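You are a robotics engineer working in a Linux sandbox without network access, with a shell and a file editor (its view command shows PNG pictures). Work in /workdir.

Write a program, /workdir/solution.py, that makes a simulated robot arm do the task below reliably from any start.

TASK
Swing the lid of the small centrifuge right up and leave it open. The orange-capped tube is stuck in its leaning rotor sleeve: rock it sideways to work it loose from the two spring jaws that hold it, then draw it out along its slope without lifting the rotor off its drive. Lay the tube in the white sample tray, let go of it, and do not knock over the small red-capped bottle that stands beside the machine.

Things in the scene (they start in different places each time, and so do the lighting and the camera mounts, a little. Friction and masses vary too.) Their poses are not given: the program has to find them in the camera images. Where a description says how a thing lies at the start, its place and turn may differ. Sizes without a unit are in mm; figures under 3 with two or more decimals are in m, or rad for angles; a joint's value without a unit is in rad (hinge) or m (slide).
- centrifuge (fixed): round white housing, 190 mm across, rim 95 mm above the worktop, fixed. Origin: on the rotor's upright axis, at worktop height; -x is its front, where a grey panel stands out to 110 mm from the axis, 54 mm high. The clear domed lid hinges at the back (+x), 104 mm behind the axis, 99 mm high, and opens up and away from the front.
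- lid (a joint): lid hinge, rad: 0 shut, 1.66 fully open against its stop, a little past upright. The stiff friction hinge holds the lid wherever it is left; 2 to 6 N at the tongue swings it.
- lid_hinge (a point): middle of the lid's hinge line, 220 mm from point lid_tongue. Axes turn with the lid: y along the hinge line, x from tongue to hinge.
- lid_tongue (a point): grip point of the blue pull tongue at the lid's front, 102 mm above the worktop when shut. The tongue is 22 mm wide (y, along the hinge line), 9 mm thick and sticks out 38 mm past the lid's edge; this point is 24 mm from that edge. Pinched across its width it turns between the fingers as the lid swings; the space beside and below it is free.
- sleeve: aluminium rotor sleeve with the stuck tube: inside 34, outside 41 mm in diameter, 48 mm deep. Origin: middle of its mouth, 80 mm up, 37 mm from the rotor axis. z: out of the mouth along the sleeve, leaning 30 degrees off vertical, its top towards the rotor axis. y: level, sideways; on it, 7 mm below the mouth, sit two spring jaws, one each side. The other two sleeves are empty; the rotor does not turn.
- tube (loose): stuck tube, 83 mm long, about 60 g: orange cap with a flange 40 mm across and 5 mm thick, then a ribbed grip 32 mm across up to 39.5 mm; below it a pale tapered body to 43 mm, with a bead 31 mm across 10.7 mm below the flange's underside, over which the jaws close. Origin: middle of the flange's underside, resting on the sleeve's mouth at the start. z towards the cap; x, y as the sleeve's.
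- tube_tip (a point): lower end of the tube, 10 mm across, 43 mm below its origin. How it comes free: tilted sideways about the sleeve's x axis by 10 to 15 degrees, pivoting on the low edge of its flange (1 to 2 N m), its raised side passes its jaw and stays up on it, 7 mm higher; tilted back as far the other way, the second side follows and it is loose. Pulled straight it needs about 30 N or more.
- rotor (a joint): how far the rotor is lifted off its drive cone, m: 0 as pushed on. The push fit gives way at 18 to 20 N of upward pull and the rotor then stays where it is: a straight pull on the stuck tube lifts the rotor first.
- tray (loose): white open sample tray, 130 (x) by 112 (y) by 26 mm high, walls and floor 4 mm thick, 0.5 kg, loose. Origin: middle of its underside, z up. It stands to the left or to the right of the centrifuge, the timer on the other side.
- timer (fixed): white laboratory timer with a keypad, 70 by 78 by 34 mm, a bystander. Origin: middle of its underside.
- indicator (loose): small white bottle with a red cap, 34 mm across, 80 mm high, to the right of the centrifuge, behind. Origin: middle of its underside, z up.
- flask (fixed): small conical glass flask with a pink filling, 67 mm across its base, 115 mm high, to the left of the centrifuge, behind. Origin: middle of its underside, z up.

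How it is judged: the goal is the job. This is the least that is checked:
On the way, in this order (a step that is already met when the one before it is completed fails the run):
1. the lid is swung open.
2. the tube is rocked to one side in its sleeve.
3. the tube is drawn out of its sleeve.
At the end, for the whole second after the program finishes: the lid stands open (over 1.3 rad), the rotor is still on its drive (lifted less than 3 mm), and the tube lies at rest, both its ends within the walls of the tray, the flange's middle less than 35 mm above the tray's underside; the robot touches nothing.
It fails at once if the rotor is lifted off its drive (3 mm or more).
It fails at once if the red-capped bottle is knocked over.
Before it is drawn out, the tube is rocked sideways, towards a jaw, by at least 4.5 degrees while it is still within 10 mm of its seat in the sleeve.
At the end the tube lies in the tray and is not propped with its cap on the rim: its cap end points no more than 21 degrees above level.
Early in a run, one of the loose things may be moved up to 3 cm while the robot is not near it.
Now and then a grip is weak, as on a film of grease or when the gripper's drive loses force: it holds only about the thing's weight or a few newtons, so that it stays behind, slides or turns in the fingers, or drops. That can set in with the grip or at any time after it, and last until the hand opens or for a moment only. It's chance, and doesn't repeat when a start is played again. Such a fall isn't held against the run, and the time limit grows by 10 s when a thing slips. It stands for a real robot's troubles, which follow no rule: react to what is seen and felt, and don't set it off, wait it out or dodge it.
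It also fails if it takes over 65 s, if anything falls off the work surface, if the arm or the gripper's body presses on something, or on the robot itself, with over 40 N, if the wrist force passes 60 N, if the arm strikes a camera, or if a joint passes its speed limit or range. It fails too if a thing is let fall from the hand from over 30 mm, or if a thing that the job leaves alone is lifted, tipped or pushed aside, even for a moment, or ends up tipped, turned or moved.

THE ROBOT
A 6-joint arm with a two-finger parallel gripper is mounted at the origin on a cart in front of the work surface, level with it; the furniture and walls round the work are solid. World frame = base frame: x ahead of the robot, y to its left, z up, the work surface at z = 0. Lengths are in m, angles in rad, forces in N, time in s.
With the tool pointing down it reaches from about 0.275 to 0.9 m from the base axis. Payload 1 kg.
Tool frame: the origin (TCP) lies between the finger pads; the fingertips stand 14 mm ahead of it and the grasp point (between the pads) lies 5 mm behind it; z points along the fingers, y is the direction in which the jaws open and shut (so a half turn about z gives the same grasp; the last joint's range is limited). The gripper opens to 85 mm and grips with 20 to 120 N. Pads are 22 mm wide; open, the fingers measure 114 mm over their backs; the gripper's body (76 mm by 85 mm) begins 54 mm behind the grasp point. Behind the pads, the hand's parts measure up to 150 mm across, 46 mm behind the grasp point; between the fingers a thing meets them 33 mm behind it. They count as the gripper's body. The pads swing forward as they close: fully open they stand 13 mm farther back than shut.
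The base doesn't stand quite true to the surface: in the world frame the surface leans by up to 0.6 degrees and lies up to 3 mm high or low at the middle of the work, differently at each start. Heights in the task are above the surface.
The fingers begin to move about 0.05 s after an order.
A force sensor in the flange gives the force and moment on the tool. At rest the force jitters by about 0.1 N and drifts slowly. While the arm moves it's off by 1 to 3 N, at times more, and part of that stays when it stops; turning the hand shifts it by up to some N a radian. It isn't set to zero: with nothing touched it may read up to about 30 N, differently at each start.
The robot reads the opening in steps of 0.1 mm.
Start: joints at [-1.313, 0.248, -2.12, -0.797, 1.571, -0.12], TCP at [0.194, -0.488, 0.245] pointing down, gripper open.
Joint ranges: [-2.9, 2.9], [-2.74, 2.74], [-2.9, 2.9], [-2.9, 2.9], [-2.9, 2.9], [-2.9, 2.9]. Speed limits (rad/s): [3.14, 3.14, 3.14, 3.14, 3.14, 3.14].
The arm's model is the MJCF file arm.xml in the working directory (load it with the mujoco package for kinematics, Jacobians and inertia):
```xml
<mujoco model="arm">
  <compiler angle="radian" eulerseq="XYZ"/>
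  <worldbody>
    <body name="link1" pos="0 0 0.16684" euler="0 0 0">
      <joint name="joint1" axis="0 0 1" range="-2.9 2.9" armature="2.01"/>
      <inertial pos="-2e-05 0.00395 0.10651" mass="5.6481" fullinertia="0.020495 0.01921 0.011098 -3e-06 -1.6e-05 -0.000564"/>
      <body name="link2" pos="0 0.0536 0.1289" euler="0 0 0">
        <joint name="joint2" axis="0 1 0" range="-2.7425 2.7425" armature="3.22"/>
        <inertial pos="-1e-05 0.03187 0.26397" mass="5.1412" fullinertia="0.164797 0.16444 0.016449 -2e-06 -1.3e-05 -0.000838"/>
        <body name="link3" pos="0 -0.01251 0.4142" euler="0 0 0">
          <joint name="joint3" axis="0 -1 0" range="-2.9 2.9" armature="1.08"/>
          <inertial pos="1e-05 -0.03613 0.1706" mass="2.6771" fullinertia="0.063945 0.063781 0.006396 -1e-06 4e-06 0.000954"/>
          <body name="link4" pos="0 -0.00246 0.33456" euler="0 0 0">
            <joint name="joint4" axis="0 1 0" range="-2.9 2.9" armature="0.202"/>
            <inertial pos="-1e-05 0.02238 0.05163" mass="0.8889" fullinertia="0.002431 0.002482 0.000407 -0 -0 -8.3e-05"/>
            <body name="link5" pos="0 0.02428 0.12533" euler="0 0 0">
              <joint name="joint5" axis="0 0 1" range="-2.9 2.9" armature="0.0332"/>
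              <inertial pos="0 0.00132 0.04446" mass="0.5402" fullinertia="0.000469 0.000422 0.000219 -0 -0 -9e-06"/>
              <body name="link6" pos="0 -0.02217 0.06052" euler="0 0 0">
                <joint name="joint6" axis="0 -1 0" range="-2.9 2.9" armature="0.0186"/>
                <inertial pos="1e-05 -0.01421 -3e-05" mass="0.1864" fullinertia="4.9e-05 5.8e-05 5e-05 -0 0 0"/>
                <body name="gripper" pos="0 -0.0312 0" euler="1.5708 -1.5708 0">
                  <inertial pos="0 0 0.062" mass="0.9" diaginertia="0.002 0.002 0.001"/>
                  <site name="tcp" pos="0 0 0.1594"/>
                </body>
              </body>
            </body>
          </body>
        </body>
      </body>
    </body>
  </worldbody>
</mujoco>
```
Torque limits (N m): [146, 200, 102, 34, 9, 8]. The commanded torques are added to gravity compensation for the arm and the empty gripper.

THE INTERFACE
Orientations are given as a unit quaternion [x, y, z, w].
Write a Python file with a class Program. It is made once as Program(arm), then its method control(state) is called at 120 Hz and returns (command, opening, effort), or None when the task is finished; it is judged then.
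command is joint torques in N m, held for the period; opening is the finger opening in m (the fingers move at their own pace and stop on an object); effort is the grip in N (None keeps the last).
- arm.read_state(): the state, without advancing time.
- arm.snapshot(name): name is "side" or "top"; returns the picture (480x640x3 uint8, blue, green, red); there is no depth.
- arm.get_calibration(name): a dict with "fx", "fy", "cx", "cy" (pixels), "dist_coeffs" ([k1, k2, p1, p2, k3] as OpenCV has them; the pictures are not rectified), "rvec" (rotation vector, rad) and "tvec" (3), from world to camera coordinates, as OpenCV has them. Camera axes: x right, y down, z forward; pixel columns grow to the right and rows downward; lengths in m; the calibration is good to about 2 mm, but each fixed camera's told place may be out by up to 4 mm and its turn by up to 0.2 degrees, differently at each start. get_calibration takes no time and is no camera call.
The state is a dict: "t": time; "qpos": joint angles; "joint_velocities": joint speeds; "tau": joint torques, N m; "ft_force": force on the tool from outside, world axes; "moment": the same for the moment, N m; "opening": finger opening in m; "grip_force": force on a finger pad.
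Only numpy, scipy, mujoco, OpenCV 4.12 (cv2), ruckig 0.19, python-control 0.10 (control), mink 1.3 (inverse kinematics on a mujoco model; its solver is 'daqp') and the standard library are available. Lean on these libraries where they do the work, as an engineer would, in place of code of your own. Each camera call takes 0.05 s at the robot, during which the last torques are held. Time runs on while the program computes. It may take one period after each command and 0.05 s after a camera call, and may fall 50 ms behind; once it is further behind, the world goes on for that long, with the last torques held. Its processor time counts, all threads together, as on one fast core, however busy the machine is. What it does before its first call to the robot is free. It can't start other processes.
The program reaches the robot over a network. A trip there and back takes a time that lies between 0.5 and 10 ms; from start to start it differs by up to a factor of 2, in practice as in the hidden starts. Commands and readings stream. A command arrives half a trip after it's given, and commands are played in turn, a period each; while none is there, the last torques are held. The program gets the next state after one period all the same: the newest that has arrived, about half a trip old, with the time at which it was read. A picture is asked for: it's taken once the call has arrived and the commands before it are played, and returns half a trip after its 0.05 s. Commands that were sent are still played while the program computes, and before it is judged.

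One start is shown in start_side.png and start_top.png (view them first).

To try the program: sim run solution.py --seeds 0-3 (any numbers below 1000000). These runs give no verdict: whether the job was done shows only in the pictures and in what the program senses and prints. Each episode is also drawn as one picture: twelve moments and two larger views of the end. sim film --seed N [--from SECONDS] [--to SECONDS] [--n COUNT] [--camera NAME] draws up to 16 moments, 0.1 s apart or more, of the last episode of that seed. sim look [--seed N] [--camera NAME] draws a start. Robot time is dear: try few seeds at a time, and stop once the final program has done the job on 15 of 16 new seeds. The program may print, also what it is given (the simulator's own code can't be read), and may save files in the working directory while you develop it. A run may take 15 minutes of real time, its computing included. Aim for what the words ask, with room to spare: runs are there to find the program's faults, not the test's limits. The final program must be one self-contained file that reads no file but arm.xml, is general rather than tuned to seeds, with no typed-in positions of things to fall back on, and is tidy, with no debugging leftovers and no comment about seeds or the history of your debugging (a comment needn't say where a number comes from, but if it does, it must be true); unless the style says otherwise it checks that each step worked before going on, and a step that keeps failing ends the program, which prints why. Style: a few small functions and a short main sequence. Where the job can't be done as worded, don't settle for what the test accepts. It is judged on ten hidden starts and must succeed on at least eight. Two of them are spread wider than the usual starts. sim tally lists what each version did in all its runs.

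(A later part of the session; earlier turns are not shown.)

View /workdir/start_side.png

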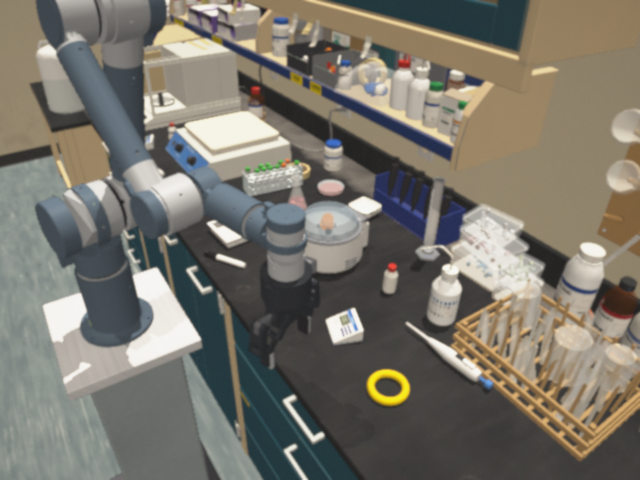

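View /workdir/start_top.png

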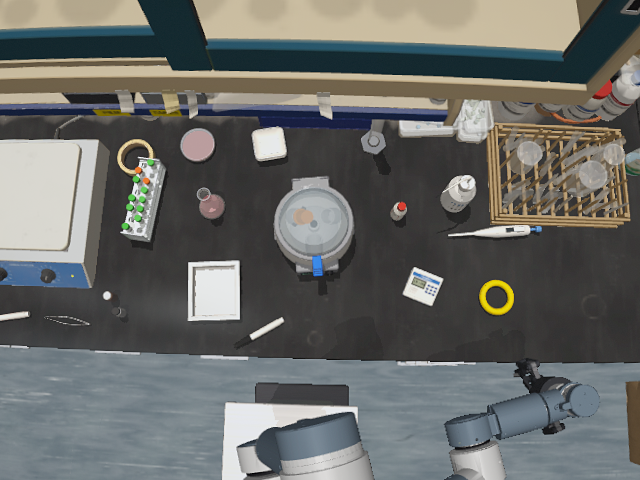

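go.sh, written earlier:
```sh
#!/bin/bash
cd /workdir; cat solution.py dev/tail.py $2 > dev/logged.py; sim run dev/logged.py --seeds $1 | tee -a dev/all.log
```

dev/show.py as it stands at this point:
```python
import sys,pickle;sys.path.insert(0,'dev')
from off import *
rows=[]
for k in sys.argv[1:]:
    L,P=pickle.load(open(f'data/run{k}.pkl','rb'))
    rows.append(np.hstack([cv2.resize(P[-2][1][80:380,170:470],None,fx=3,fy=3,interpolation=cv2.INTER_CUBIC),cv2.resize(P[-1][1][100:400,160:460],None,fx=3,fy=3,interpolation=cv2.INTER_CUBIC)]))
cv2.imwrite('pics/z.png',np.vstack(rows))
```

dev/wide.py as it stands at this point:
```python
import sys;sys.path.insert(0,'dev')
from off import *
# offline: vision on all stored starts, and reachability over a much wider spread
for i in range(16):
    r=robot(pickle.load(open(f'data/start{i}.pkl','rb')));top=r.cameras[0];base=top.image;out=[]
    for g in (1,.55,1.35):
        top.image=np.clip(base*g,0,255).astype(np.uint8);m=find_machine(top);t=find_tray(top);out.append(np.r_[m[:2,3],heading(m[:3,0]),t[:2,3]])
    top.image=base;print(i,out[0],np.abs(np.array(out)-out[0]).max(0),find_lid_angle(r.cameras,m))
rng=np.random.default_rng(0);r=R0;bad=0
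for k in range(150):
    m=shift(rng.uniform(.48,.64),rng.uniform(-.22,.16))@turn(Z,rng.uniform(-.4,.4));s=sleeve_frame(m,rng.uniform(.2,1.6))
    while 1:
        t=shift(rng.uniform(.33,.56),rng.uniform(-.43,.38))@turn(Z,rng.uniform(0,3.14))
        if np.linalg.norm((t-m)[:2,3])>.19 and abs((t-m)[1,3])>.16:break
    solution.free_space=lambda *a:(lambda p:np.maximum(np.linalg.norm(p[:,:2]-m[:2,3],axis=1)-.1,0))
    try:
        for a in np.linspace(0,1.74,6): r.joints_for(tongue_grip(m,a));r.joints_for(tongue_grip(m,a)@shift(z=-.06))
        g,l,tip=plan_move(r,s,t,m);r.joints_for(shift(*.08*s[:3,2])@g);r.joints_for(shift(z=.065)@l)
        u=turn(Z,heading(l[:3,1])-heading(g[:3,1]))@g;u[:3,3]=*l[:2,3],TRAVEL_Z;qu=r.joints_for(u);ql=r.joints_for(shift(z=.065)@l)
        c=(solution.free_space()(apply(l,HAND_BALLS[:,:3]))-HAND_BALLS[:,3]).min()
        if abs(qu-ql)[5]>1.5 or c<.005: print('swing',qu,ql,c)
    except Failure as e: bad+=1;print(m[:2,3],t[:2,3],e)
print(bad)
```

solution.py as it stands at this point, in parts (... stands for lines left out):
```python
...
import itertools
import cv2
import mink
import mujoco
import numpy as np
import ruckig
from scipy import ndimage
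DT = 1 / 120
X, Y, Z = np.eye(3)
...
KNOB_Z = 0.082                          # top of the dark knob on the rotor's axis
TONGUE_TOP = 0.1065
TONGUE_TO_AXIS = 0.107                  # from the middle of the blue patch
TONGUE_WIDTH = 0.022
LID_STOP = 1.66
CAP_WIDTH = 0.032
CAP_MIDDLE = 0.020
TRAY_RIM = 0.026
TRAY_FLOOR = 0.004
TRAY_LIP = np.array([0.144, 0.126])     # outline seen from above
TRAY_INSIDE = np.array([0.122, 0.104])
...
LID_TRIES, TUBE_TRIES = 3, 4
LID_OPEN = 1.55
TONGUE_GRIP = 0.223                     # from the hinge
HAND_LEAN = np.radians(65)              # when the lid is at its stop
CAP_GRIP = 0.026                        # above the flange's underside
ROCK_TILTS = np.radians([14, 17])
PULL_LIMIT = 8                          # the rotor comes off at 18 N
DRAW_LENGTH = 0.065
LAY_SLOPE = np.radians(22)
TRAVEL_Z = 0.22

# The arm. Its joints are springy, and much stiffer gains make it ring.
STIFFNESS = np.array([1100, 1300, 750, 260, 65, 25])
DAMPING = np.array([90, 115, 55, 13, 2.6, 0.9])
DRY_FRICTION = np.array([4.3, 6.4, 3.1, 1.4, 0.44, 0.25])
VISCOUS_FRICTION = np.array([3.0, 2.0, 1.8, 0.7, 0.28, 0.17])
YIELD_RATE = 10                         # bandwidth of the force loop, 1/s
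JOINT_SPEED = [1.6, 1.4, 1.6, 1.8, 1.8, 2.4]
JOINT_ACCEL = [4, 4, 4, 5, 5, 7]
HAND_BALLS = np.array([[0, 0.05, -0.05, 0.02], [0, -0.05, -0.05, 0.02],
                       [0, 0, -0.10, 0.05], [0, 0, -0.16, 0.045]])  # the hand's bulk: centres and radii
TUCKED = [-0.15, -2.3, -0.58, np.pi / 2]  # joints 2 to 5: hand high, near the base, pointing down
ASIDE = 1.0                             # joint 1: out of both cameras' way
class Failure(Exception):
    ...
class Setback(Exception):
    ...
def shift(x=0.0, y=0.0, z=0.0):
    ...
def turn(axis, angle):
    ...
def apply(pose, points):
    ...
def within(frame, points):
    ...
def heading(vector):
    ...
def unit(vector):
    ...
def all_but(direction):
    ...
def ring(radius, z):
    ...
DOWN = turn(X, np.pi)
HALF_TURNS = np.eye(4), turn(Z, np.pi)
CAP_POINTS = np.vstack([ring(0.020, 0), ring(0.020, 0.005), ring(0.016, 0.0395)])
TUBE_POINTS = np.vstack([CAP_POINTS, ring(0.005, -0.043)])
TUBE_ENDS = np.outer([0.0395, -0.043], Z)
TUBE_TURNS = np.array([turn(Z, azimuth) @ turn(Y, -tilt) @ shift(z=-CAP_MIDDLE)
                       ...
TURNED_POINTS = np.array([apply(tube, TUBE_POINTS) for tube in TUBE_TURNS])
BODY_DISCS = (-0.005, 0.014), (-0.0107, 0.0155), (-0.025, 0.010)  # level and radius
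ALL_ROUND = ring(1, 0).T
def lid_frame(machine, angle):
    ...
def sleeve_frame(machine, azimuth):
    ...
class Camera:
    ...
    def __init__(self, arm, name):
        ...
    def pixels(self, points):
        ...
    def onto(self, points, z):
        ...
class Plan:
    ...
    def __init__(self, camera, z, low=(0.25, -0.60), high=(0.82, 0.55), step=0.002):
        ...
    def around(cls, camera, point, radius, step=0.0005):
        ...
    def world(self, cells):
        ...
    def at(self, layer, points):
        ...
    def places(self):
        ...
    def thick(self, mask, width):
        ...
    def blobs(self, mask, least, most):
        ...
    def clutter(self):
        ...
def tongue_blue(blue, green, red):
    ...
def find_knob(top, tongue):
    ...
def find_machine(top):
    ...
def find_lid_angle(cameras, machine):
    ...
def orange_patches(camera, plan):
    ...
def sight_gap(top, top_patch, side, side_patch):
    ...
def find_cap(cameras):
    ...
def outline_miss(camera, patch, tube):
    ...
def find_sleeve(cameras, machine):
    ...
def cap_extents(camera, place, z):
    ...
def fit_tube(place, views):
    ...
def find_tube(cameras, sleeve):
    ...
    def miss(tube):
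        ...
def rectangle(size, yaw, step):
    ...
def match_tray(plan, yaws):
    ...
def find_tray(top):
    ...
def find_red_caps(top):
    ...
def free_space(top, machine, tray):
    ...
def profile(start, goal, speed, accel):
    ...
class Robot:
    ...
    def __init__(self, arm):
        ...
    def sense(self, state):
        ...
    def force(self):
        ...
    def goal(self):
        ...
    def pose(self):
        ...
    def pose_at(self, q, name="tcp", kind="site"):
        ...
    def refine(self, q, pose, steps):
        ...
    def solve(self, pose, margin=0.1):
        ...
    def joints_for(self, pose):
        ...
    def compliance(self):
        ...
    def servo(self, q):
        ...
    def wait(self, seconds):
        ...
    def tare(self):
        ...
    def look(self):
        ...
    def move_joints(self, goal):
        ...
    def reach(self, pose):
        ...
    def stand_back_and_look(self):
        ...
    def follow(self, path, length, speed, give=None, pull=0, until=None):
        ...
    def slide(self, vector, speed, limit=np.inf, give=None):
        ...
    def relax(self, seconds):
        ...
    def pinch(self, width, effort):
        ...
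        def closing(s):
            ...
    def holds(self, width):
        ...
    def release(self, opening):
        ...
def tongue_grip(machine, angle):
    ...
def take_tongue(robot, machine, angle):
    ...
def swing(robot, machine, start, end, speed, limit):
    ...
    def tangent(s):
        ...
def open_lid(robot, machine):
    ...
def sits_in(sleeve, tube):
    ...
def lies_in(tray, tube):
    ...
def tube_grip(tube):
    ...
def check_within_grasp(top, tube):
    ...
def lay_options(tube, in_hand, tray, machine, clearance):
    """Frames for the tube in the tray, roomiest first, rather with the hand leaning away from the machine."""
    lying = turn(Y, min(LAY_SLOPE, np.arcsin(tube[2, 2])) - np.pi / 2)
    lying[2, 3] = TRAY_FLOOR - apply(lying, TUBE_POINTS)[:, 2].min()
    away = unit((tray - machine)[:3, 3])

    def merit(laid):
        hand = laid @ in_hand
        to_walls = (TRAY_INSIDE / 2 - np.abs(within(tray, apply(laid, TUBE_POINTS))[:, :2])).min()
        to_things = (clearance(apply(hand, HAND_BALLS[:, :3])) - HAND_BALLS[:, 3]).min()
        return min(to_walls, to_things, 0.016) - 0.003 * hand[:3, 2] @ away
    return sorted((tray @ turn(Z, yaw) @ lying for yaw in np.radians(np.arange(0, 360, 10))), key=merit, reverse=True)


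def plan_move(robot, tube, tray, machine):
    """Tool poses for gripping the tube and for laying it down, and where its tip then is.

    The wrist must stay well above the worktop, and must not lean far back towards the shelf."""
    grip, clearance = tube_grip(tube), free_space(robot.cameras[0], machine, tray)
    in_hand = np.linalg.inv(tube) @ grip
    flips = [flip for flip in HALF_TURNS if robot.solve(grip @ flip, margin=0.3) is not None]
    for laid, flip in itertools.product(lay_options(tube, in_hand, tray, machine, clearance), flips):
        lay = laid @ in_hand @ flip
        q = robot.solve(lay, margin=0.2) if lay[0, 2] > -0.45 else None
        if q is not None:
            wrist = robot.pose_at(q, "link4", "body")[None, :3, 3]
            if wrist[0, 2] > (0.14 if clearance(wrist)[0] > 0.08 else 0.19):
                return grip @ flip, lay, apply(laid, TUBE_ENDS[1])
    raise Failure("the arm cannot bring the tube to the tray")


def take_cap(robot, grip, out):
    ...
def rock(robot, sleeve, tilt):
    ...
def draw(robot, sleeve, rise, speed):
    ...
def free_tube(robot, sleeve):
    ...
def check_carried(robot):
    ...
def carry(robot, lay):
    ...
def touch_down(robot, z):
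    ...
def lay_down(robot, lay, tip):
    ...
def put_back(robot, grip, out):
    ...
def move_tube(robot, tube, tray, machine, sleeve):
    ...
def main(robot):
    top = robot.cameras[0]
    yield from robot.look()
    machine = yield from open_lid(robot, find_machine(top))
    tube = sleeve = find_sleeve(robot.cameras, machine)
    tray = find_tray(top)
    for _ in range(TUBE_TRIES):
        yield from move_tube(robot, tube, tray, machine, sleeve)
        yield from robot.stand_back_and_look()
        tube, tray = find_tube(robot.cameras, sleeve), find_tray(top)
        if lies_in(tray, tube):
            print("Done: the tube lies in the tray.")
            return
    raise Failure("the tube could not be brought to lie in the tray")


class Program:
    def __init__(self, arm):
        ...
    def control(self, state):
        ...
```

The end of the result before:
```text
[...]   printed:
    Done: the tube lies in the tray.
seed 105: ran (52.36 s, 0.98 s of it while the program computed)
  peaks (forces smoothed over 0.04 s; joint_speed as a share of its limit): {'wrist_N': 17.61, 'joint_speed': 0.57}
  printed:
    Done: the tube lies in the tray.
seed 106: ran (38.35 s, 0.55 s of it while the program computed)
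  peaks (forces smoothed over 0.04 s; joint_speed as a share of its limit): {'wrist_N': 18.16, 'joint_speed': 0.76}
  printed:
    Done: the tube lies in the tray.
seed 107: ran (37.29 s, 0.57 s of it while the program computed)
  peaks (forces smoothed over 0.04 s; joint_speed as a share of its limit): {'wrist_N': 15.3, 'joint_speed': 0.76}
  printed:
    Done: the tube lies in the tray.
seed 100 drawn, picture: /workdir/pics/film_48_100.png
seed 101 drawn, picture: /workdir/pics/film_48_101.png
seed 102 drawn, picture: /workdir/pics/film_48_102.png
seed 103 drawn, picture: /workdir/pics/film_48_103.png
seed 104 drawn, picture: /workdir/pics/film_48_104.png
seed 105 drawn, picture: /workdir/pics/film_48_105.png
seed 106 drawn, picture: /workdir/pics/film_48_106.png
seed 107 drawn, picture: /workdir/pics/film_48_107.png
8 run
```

```bash
cd /workdir; sim film --seed 105 --from 27 --to 36 --n 12 --camera top; sim tally | tail -2; cat > dev/ends.py <<'E'
import sys,cv2,glob,numpy as np
L=[cv2.imread(sorted(glob.glob(f'pics/film_*_{s}.png'),key=lambda f:int(f.split('_')[1]))[-1]) for s in sys.argv[1:]]
L=[cv2.resize(np.hstack([I[770:1010,130:450],I[780:1020,770:1030]]),None,fx=1.6,fy=1.6,interpolation=cv2.INTER_CUBIC) for I in L]
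for I,s in zip(L,sys.argv[1:]):cv2.putText(I,s,(5,25),0,.8,(0,255,255),2)
cv2.imwrite('pics/z.png',np.vstack([np.hstack(L[i:i+2]) for i in range(0,len(L),2)]))
E
python dev/ends.py 100 101 102 103 104 105 106 107
```

View /workdir/pics/z.png

View /workdir/pics/film_48_105.png

```text
picture: /workdir/pics/part_1_105.png
version 11, dev/logged.py: 1 runs, on seeds 14; peak wrist force 17 N, highest fall 6 mm
version 12, solution.py as it stands: 8 runs, on seeds 100-107; peak wrist force 21 N, highest fall 0 mm
```

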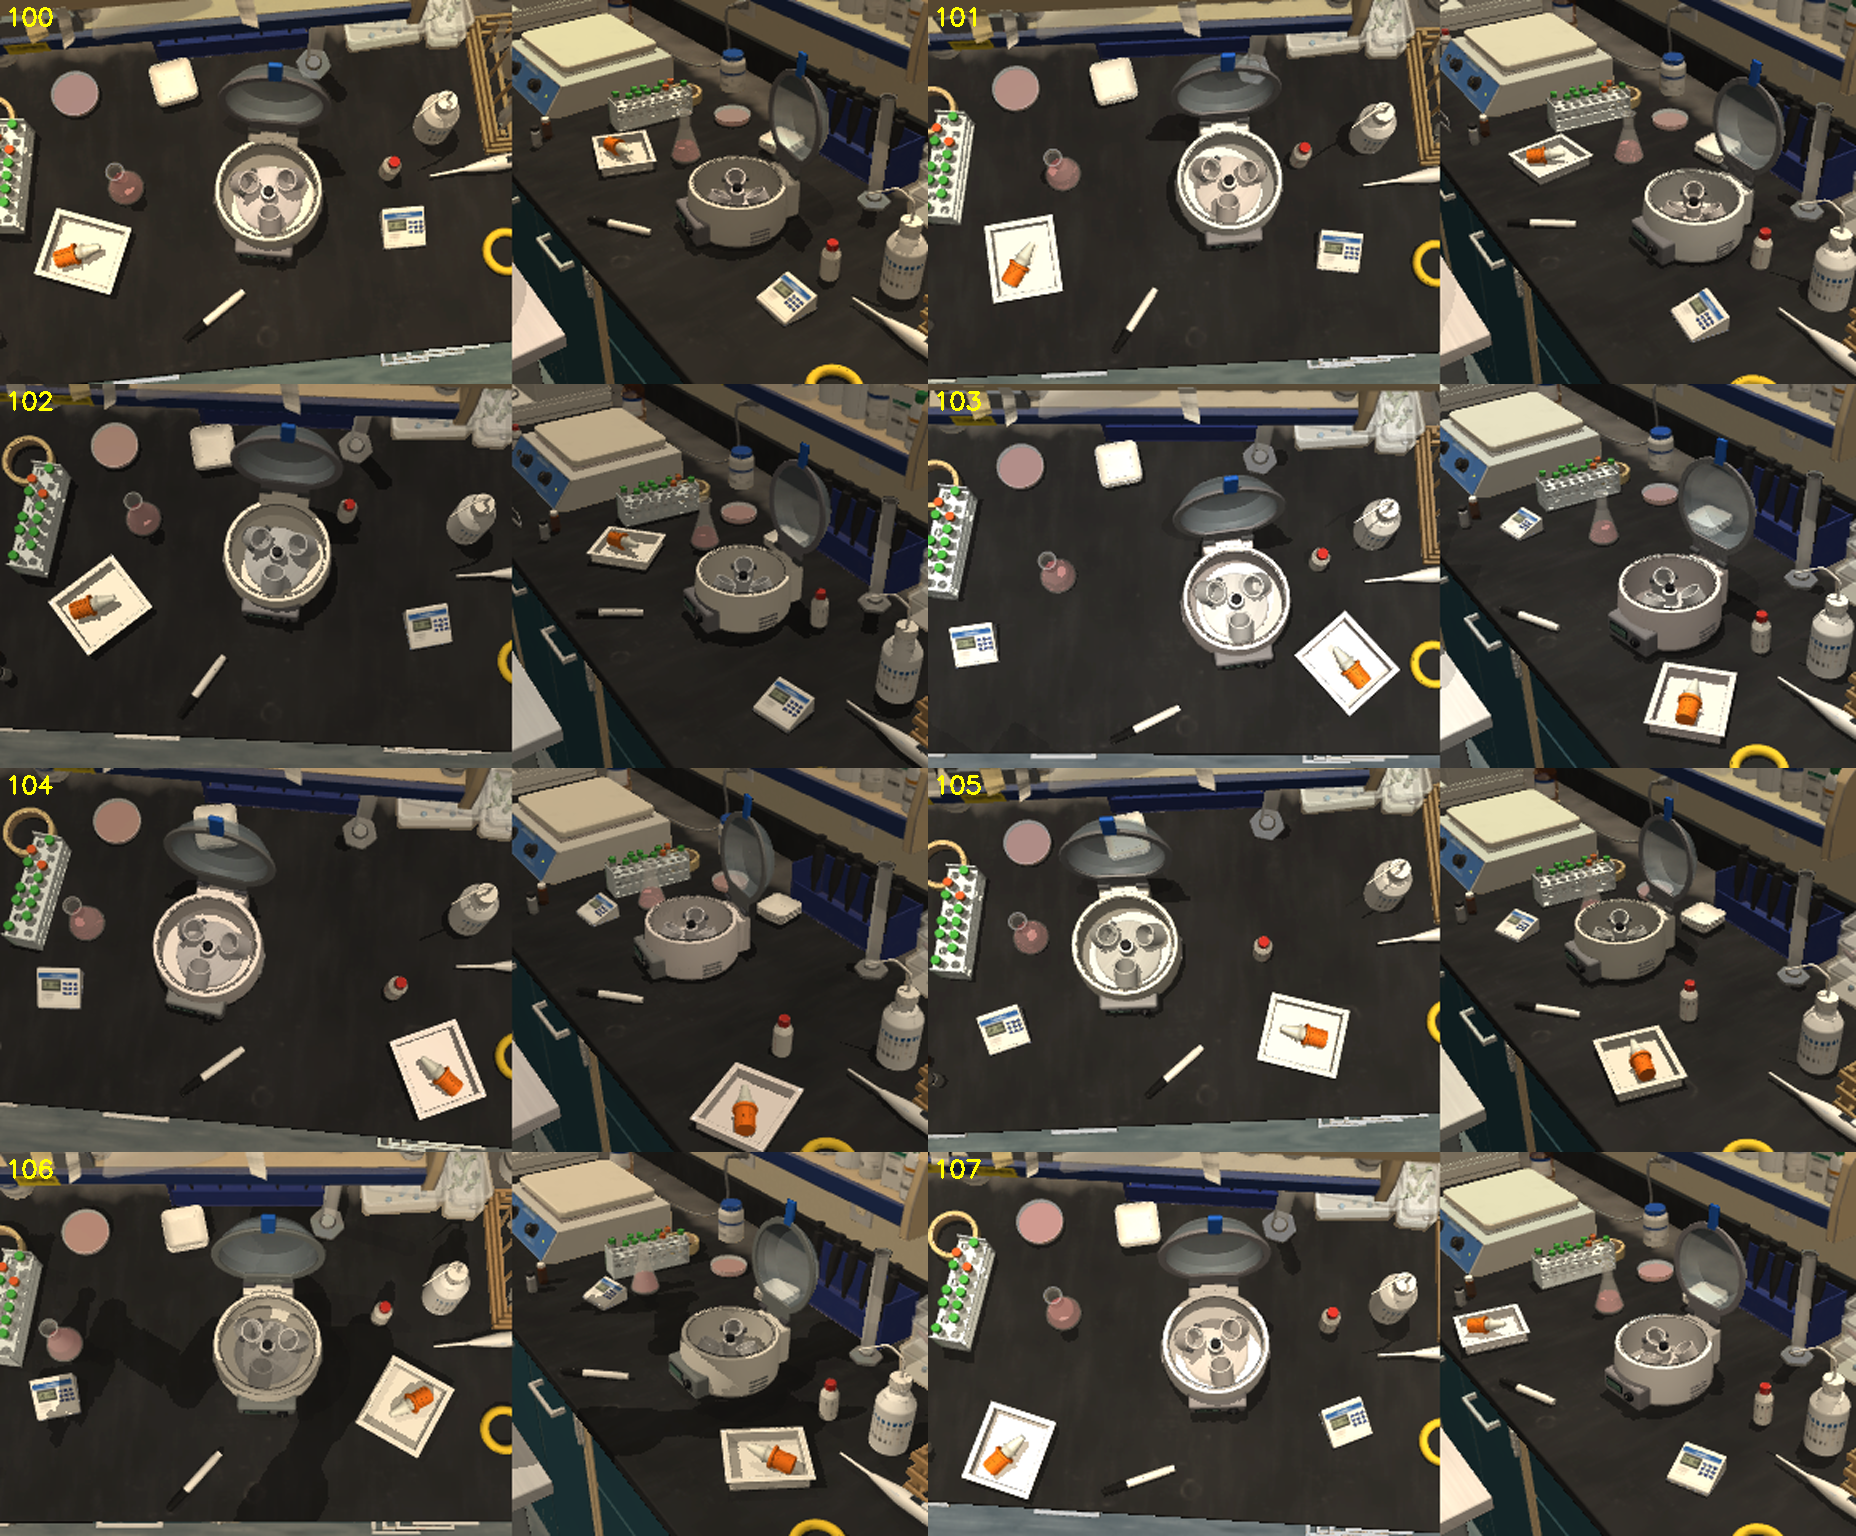

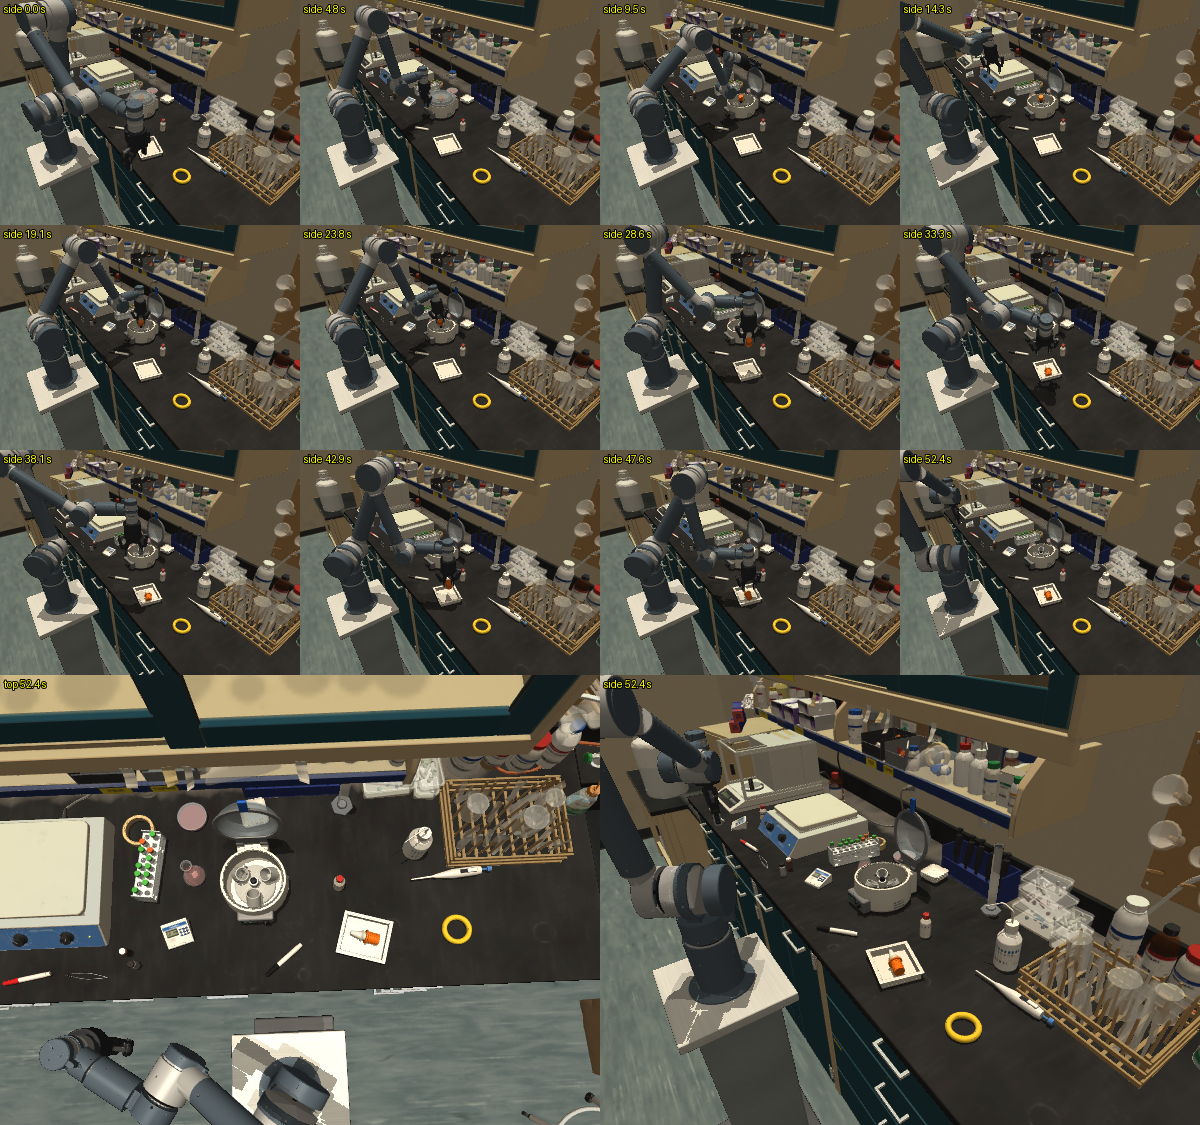

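```bash
cd /workdir; dev/go.sh 105
```

View /workdir/pics/part_1_105.png

```text
seed 105: ran (52.4 s, 1.0 s of it while the program computed)
  peaks (forces smoothed over 0.04 s; joint_speed as a share of its limit): {'wrist_N': 17.61, 'joint_speed': 0.57}
  printed:
    KEY 186668
      0.2 find_machine (array([0.5771, 0.0868]), 0)
      5.6 take_tongue [ 0.     -0.0061 -0.    ]
     13.2 open_lid 
     13.2 find_sleeve ((array([0.5972, 0.1118]), 57), 'lid', 1.6600000000000001)
     13.2 find_tray (array([ 0.41, -0.23]), 74)
     13.2 plan_move (-116, array([-0.95,  0.75, -2.26, -1.09,  2.14, -2.17]))
     19.1 take_cap [-0.0007 -0.0031  0.0001]
     24.8 rock [-0.0017  0.0004  0.0376]
     31.9 lay_down (array([0.0005, 0.0001, 0.0019]), 0.029591, 99)
     35.9 find_tube (array([ 0.3955, -0.2613,  0.0304]), array([-0.4062, -0.8712, -0.2756]))
     35.9 find_tray (array([ 0.41, -0.23]), 74)
     35.9 plan_move (95, array([-0.69,  0.85, -2.37, -1.64,  1.57, -1.99]))
     42.2 take_cap [ 0.0004  0.0001 -0.0007]
     46.9 lay_down (array([-0.001 ,  0.0007,  0.0062]), 0.028956, 99)
     50.8 find_tube (array([ 0.4053, -0.2488,  0.0258]), array([-0.2488, -0.9285, -0.2756]))
     50.8 find_tray (array([ 0.41, -0.23]), 74)
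    Done: the tube lies in the tray.
    max pull while gripping hard 5.1
seed 105 drawn, picture: /workdir/pics/film_49_105.png
1 run
```

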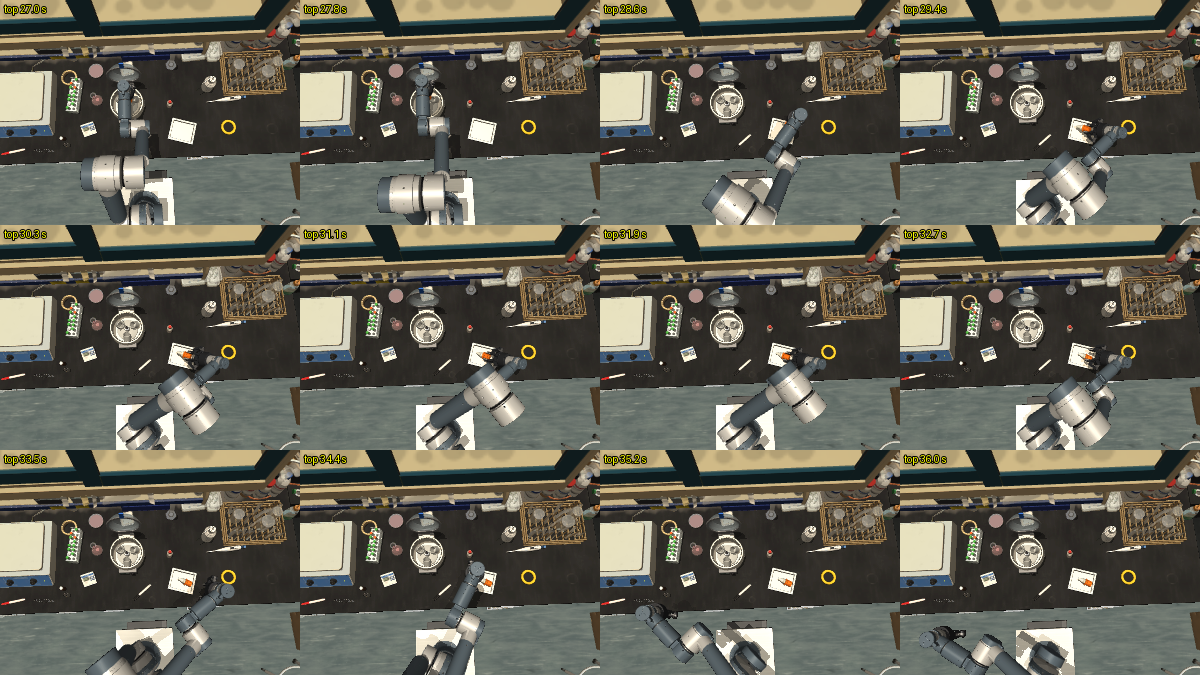

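```bash
cd /workdir; python - <<'E'
s=open('solution.py').read()
s=s.replace("    lying = turn(Y, min(LAY_SLOPE","    lying = shift(x=LAY_AHEAD) @ turn(Y, min(LAY_SLOPE")
s=s.replace("TRAVEL_Z = 0.22","LAY_AHEAD = 0.006                       # let go, the tube rocks back onto its cap\nTRAVEL_Z = 0.22")
s=s.replace("to_things, 0.016)","to_things, 0.013)")
s=s.replace("""        q = robot.solve(lay, margin=0.2) if lay[0, 2] > -0.45 else None
        if q is not None:""","""        q = robot.solve(lay, margin=0.2) if lay[0, 2] > -0.45 else None
        if q is not None and abs(q[5]) < 2.4:""")
s=s.replace("""    The wrist must stay well above the worktop, and must not lean far back towards the shelf.\"\"\"""","""    The wrist must keep room to turn, stay well above the worktop and not lean far towards the shelf.\"\"\"""")
s=s.replace("""            return
    raise Failure("the tube could not""","""            return
        print(f"At {robot.state['t']:.1f} s the tube does not lie in the tray.")
    raise Failure("the tube could not""")
open('solution.py','w').write(s)
E
sed -i 's/for i in range(16):/for i in range(0):/; s/abs(qu-ql)\[5\]>1.5/abs(qu-ql)[5]>.35/' dev/wide.py; python dev/wide.py; sim run solution.py --seeds 200-207 | grep -v drawn; python dev/ends.py 200 201 202 203 204 205 206 207
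```

View /workdir/pics/z.png

```text
swing [ 0.0023  0.1392 -2.3869 -0.9553  1.5708  1.8713] [ 0.2556  0.5452 -2.2279 -0.8124  1.0197  2.2362] 0.11754767179152663
swing [ 0.2455 -0.0072 -2.5542 -0.9763  1.5708  1.4845] [ 0.5848  0.6022 -2.5816 -1.4198  0.9322  1.8879] 0.2572547354459449
swing [ 0.2927 -0.0394 -2.5848 -0.9746  1.5708  1.3583] [ 0.6518  0.6919 -2.6699 -1.6774  0.9159  1.7559] 0.2703570475734223
swing [ 0.5741  0.1572 -2.3633 -0.9496  1.5708  1.6314] [ 0.8499  0.5936 -2.3149 -1.0853  0.9507  1.9884] 0.3595122252007319
swing [-0.8128  0.1673 -2.3497 -0.9462  1.5708 -1.821 ] [-1.0741  0.531  -2.308  -0.9029  2.1375 -2.1898] 0.3140731590345678
swing [ 0.1346  0.0458 -2.4991 -0.974   1.5708  1.5724] [ 0.4489  0.5709 -2.483  -1.245   0.9457  1.964 ] 0.20765628840405853
swing [-0.6594  0.0102 -2.5368 -0.9762  1.5708 -1.4776] [-1.0124  0.6169 -2.6921 -1.5402  2.2081 -1.896 ] 0.2825881609155622
swing [ 0.2298  0.1509 -2.3715 -0.9517  1.5708  1.7736] [ 0.4925  0.5629 -2.2568 -0.9115  0.9883  2.1384] 0.22497618029244848
swing [-0.4741  0.1141 -2.4189 -0.9621  1.5708 -1.588 ] [-0.7785  0.566  -2.5015 -1.2546  2.1946 -1.9708] 0.14232885485224545
swing [-0.4168 -0.0625 -2.6054 -0.9721  1.5708 -1.6803] [-0.7716  0.4804 -2.6708 -1.244   2.1538 -2.1368] 0.155998071483481
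swing [ 0.2165 -0.0359 -2.5816 -0.9749  1.5708  1.1974] [ 0.578   0.8508 -2.7257 -2.015   0.9076  1.5558] 0.20679058180155546
swing [-0.0801 -0.0918 -2.6297 -0.9671  1.5708  1.6116] [ 0.2737  0.5203 -2.606  -1.2637  0.9663  2.057 ] 0.17093711052849414
swing [-0.6932  0.0441 -2.5009 -0.9742  1.5708 -1.4249] [-1.0369  0.6558 -2.674  -1.6067  2.2189 -1.8199] 0.23410090772599995
swing [ 0.3249  0.1491 -2.3739 -0.9522  1.5708  1.6967] [ 0.5966  0.5751 -2.2953 -1.0059  0.9672  2.0604] 0.30632828082221397
swing [-0.0477 -0.0352 -2.581  -0.975   1.5708  1.9198] [ 0.242   0.4545 -2.4153 -0.8631  1.0538  2.3264] 0.20472674662098722
swing [ 0.6184  0.1517 -2.3706 -0.9514  1.5708  1.8363] [ 0.8734  0.5556 -2.2267 -0.8409  1.0073  2.1996] 0.24585413959530003
swing [-0.8006  0.0924 -2.4454 -0.967   1.5708 -1.8168] [-1.0836  0.4922 -2.4157 -0.9616  2.1312 -2.209 ] 0.2736701555807202
swing [-0.3969 -0.0668 -2.609  -0.9715  1.5708 -1.7205] [-0.7464  0.461  -2.6543 -1.1866  2.1419 -2.1761] 0.17977295249830894
[ 0.4806 -0.0236] [ 0.3846 -0.3586] the place [ 0.377 -0.013  0.178] is out of reach
swing [ 0.4498  0.1163 -2.416  -0.9616  1.5708  1.6758] [ 0.7328  0.5644 -2.3487 -1.0549  0.9644  2.0492] 0.2252721773260174
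swing [-0.45    0.0502 -2.4942 -0.9736  1.5708 -1.3473] [-0.7956  0.724  -2.7003 -1.7587  2.2282 -1.7253] 0.2635781044163024
1
seed 200: ran (37.08 s, 0.57 s of it while the program computed)
  peaks (forces smoothed over 0.04 s; joint_speed as a share of its limit): {'wrist_N': 19.89, 'joint_speed': 0.76}
  printed:
    Done: the tube lies in the tray.
seed 201: ran (47.21 s, 0.82 s of it while the program computed)
  peaks (forces smoothed over 0.04 s; joint_speed as a share of its limit): {'wrist_N': 21.29, 'joint_speed': 0.76}
  printed:
    At 19.2 s the grip on the cap is not firm.
    At 22.7 s the tube does not lie in the tray.
    Done: the tube lies in the tray.
seed 202: ran (37.6 s, 0.57 s of it while the program computed)
  peaks (forces smoothed over 0.04 s; joint_speed as a share of its limit): {'wrist_N': 16.6, 'joint_speed': 0.57}
  printed:
    Done: the tube lies in the tray.
seed 203: ran (46.53 s, 0.81 s of it while the program computed)
  peaks (forces smoothed over 0.04 s; joint_speed as a share of its limit): {'wrist_N': 16.51, 'joint_speed': 0.76}
  printed:
    At 19.2 s the grip on the cap is not firm.
    At 22.6 s the tube does not lie in the tray.
    Done: the tube lies in the tray.
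seed 204: ran (36.86 s, 0.56 s of it while the program computed)
  peaks (forces smoothed over 0.04 s; joint_speed as a share of its limit): {'wrist_N': 17.91, 'joint_speed': 0.76}
  printed:
    Done: the tube lies in the tray.
seed 205: ran (47.22 s, 0.79 s of it while the program computed)
  peaks (forces smoothed over 0.04 s; joint_speed as a share of its limit): {'wrist_N': 15.1, 'joint_speed': 0.76}
  printed:
    At 19.3 s the grip on the cap is not firm.
    At 22.7 s the tube does not lie in the tray.
    Done: the tube lies in the tray.
seed 206: ran (37.23 s, 0.49 s of it while the program computed)
  peaks (forces smoothed over 0.04 s; joint_speed as a share of its limit): {'wrist_N': 18.12, 'joint_speed': 0.57}
  printed:
    Done: the tube lies in the tray.
seed 207: ran (37.15 s, 0.42 s of it while the program computed)
  peaks (forces smoothed over 0.04 s; joint_speed as a share of its limit): {'wrist_N': 13.12, 'joint_speed': 0.57}
  printed:
    Done: the tube lies in the tray.
8 run
```

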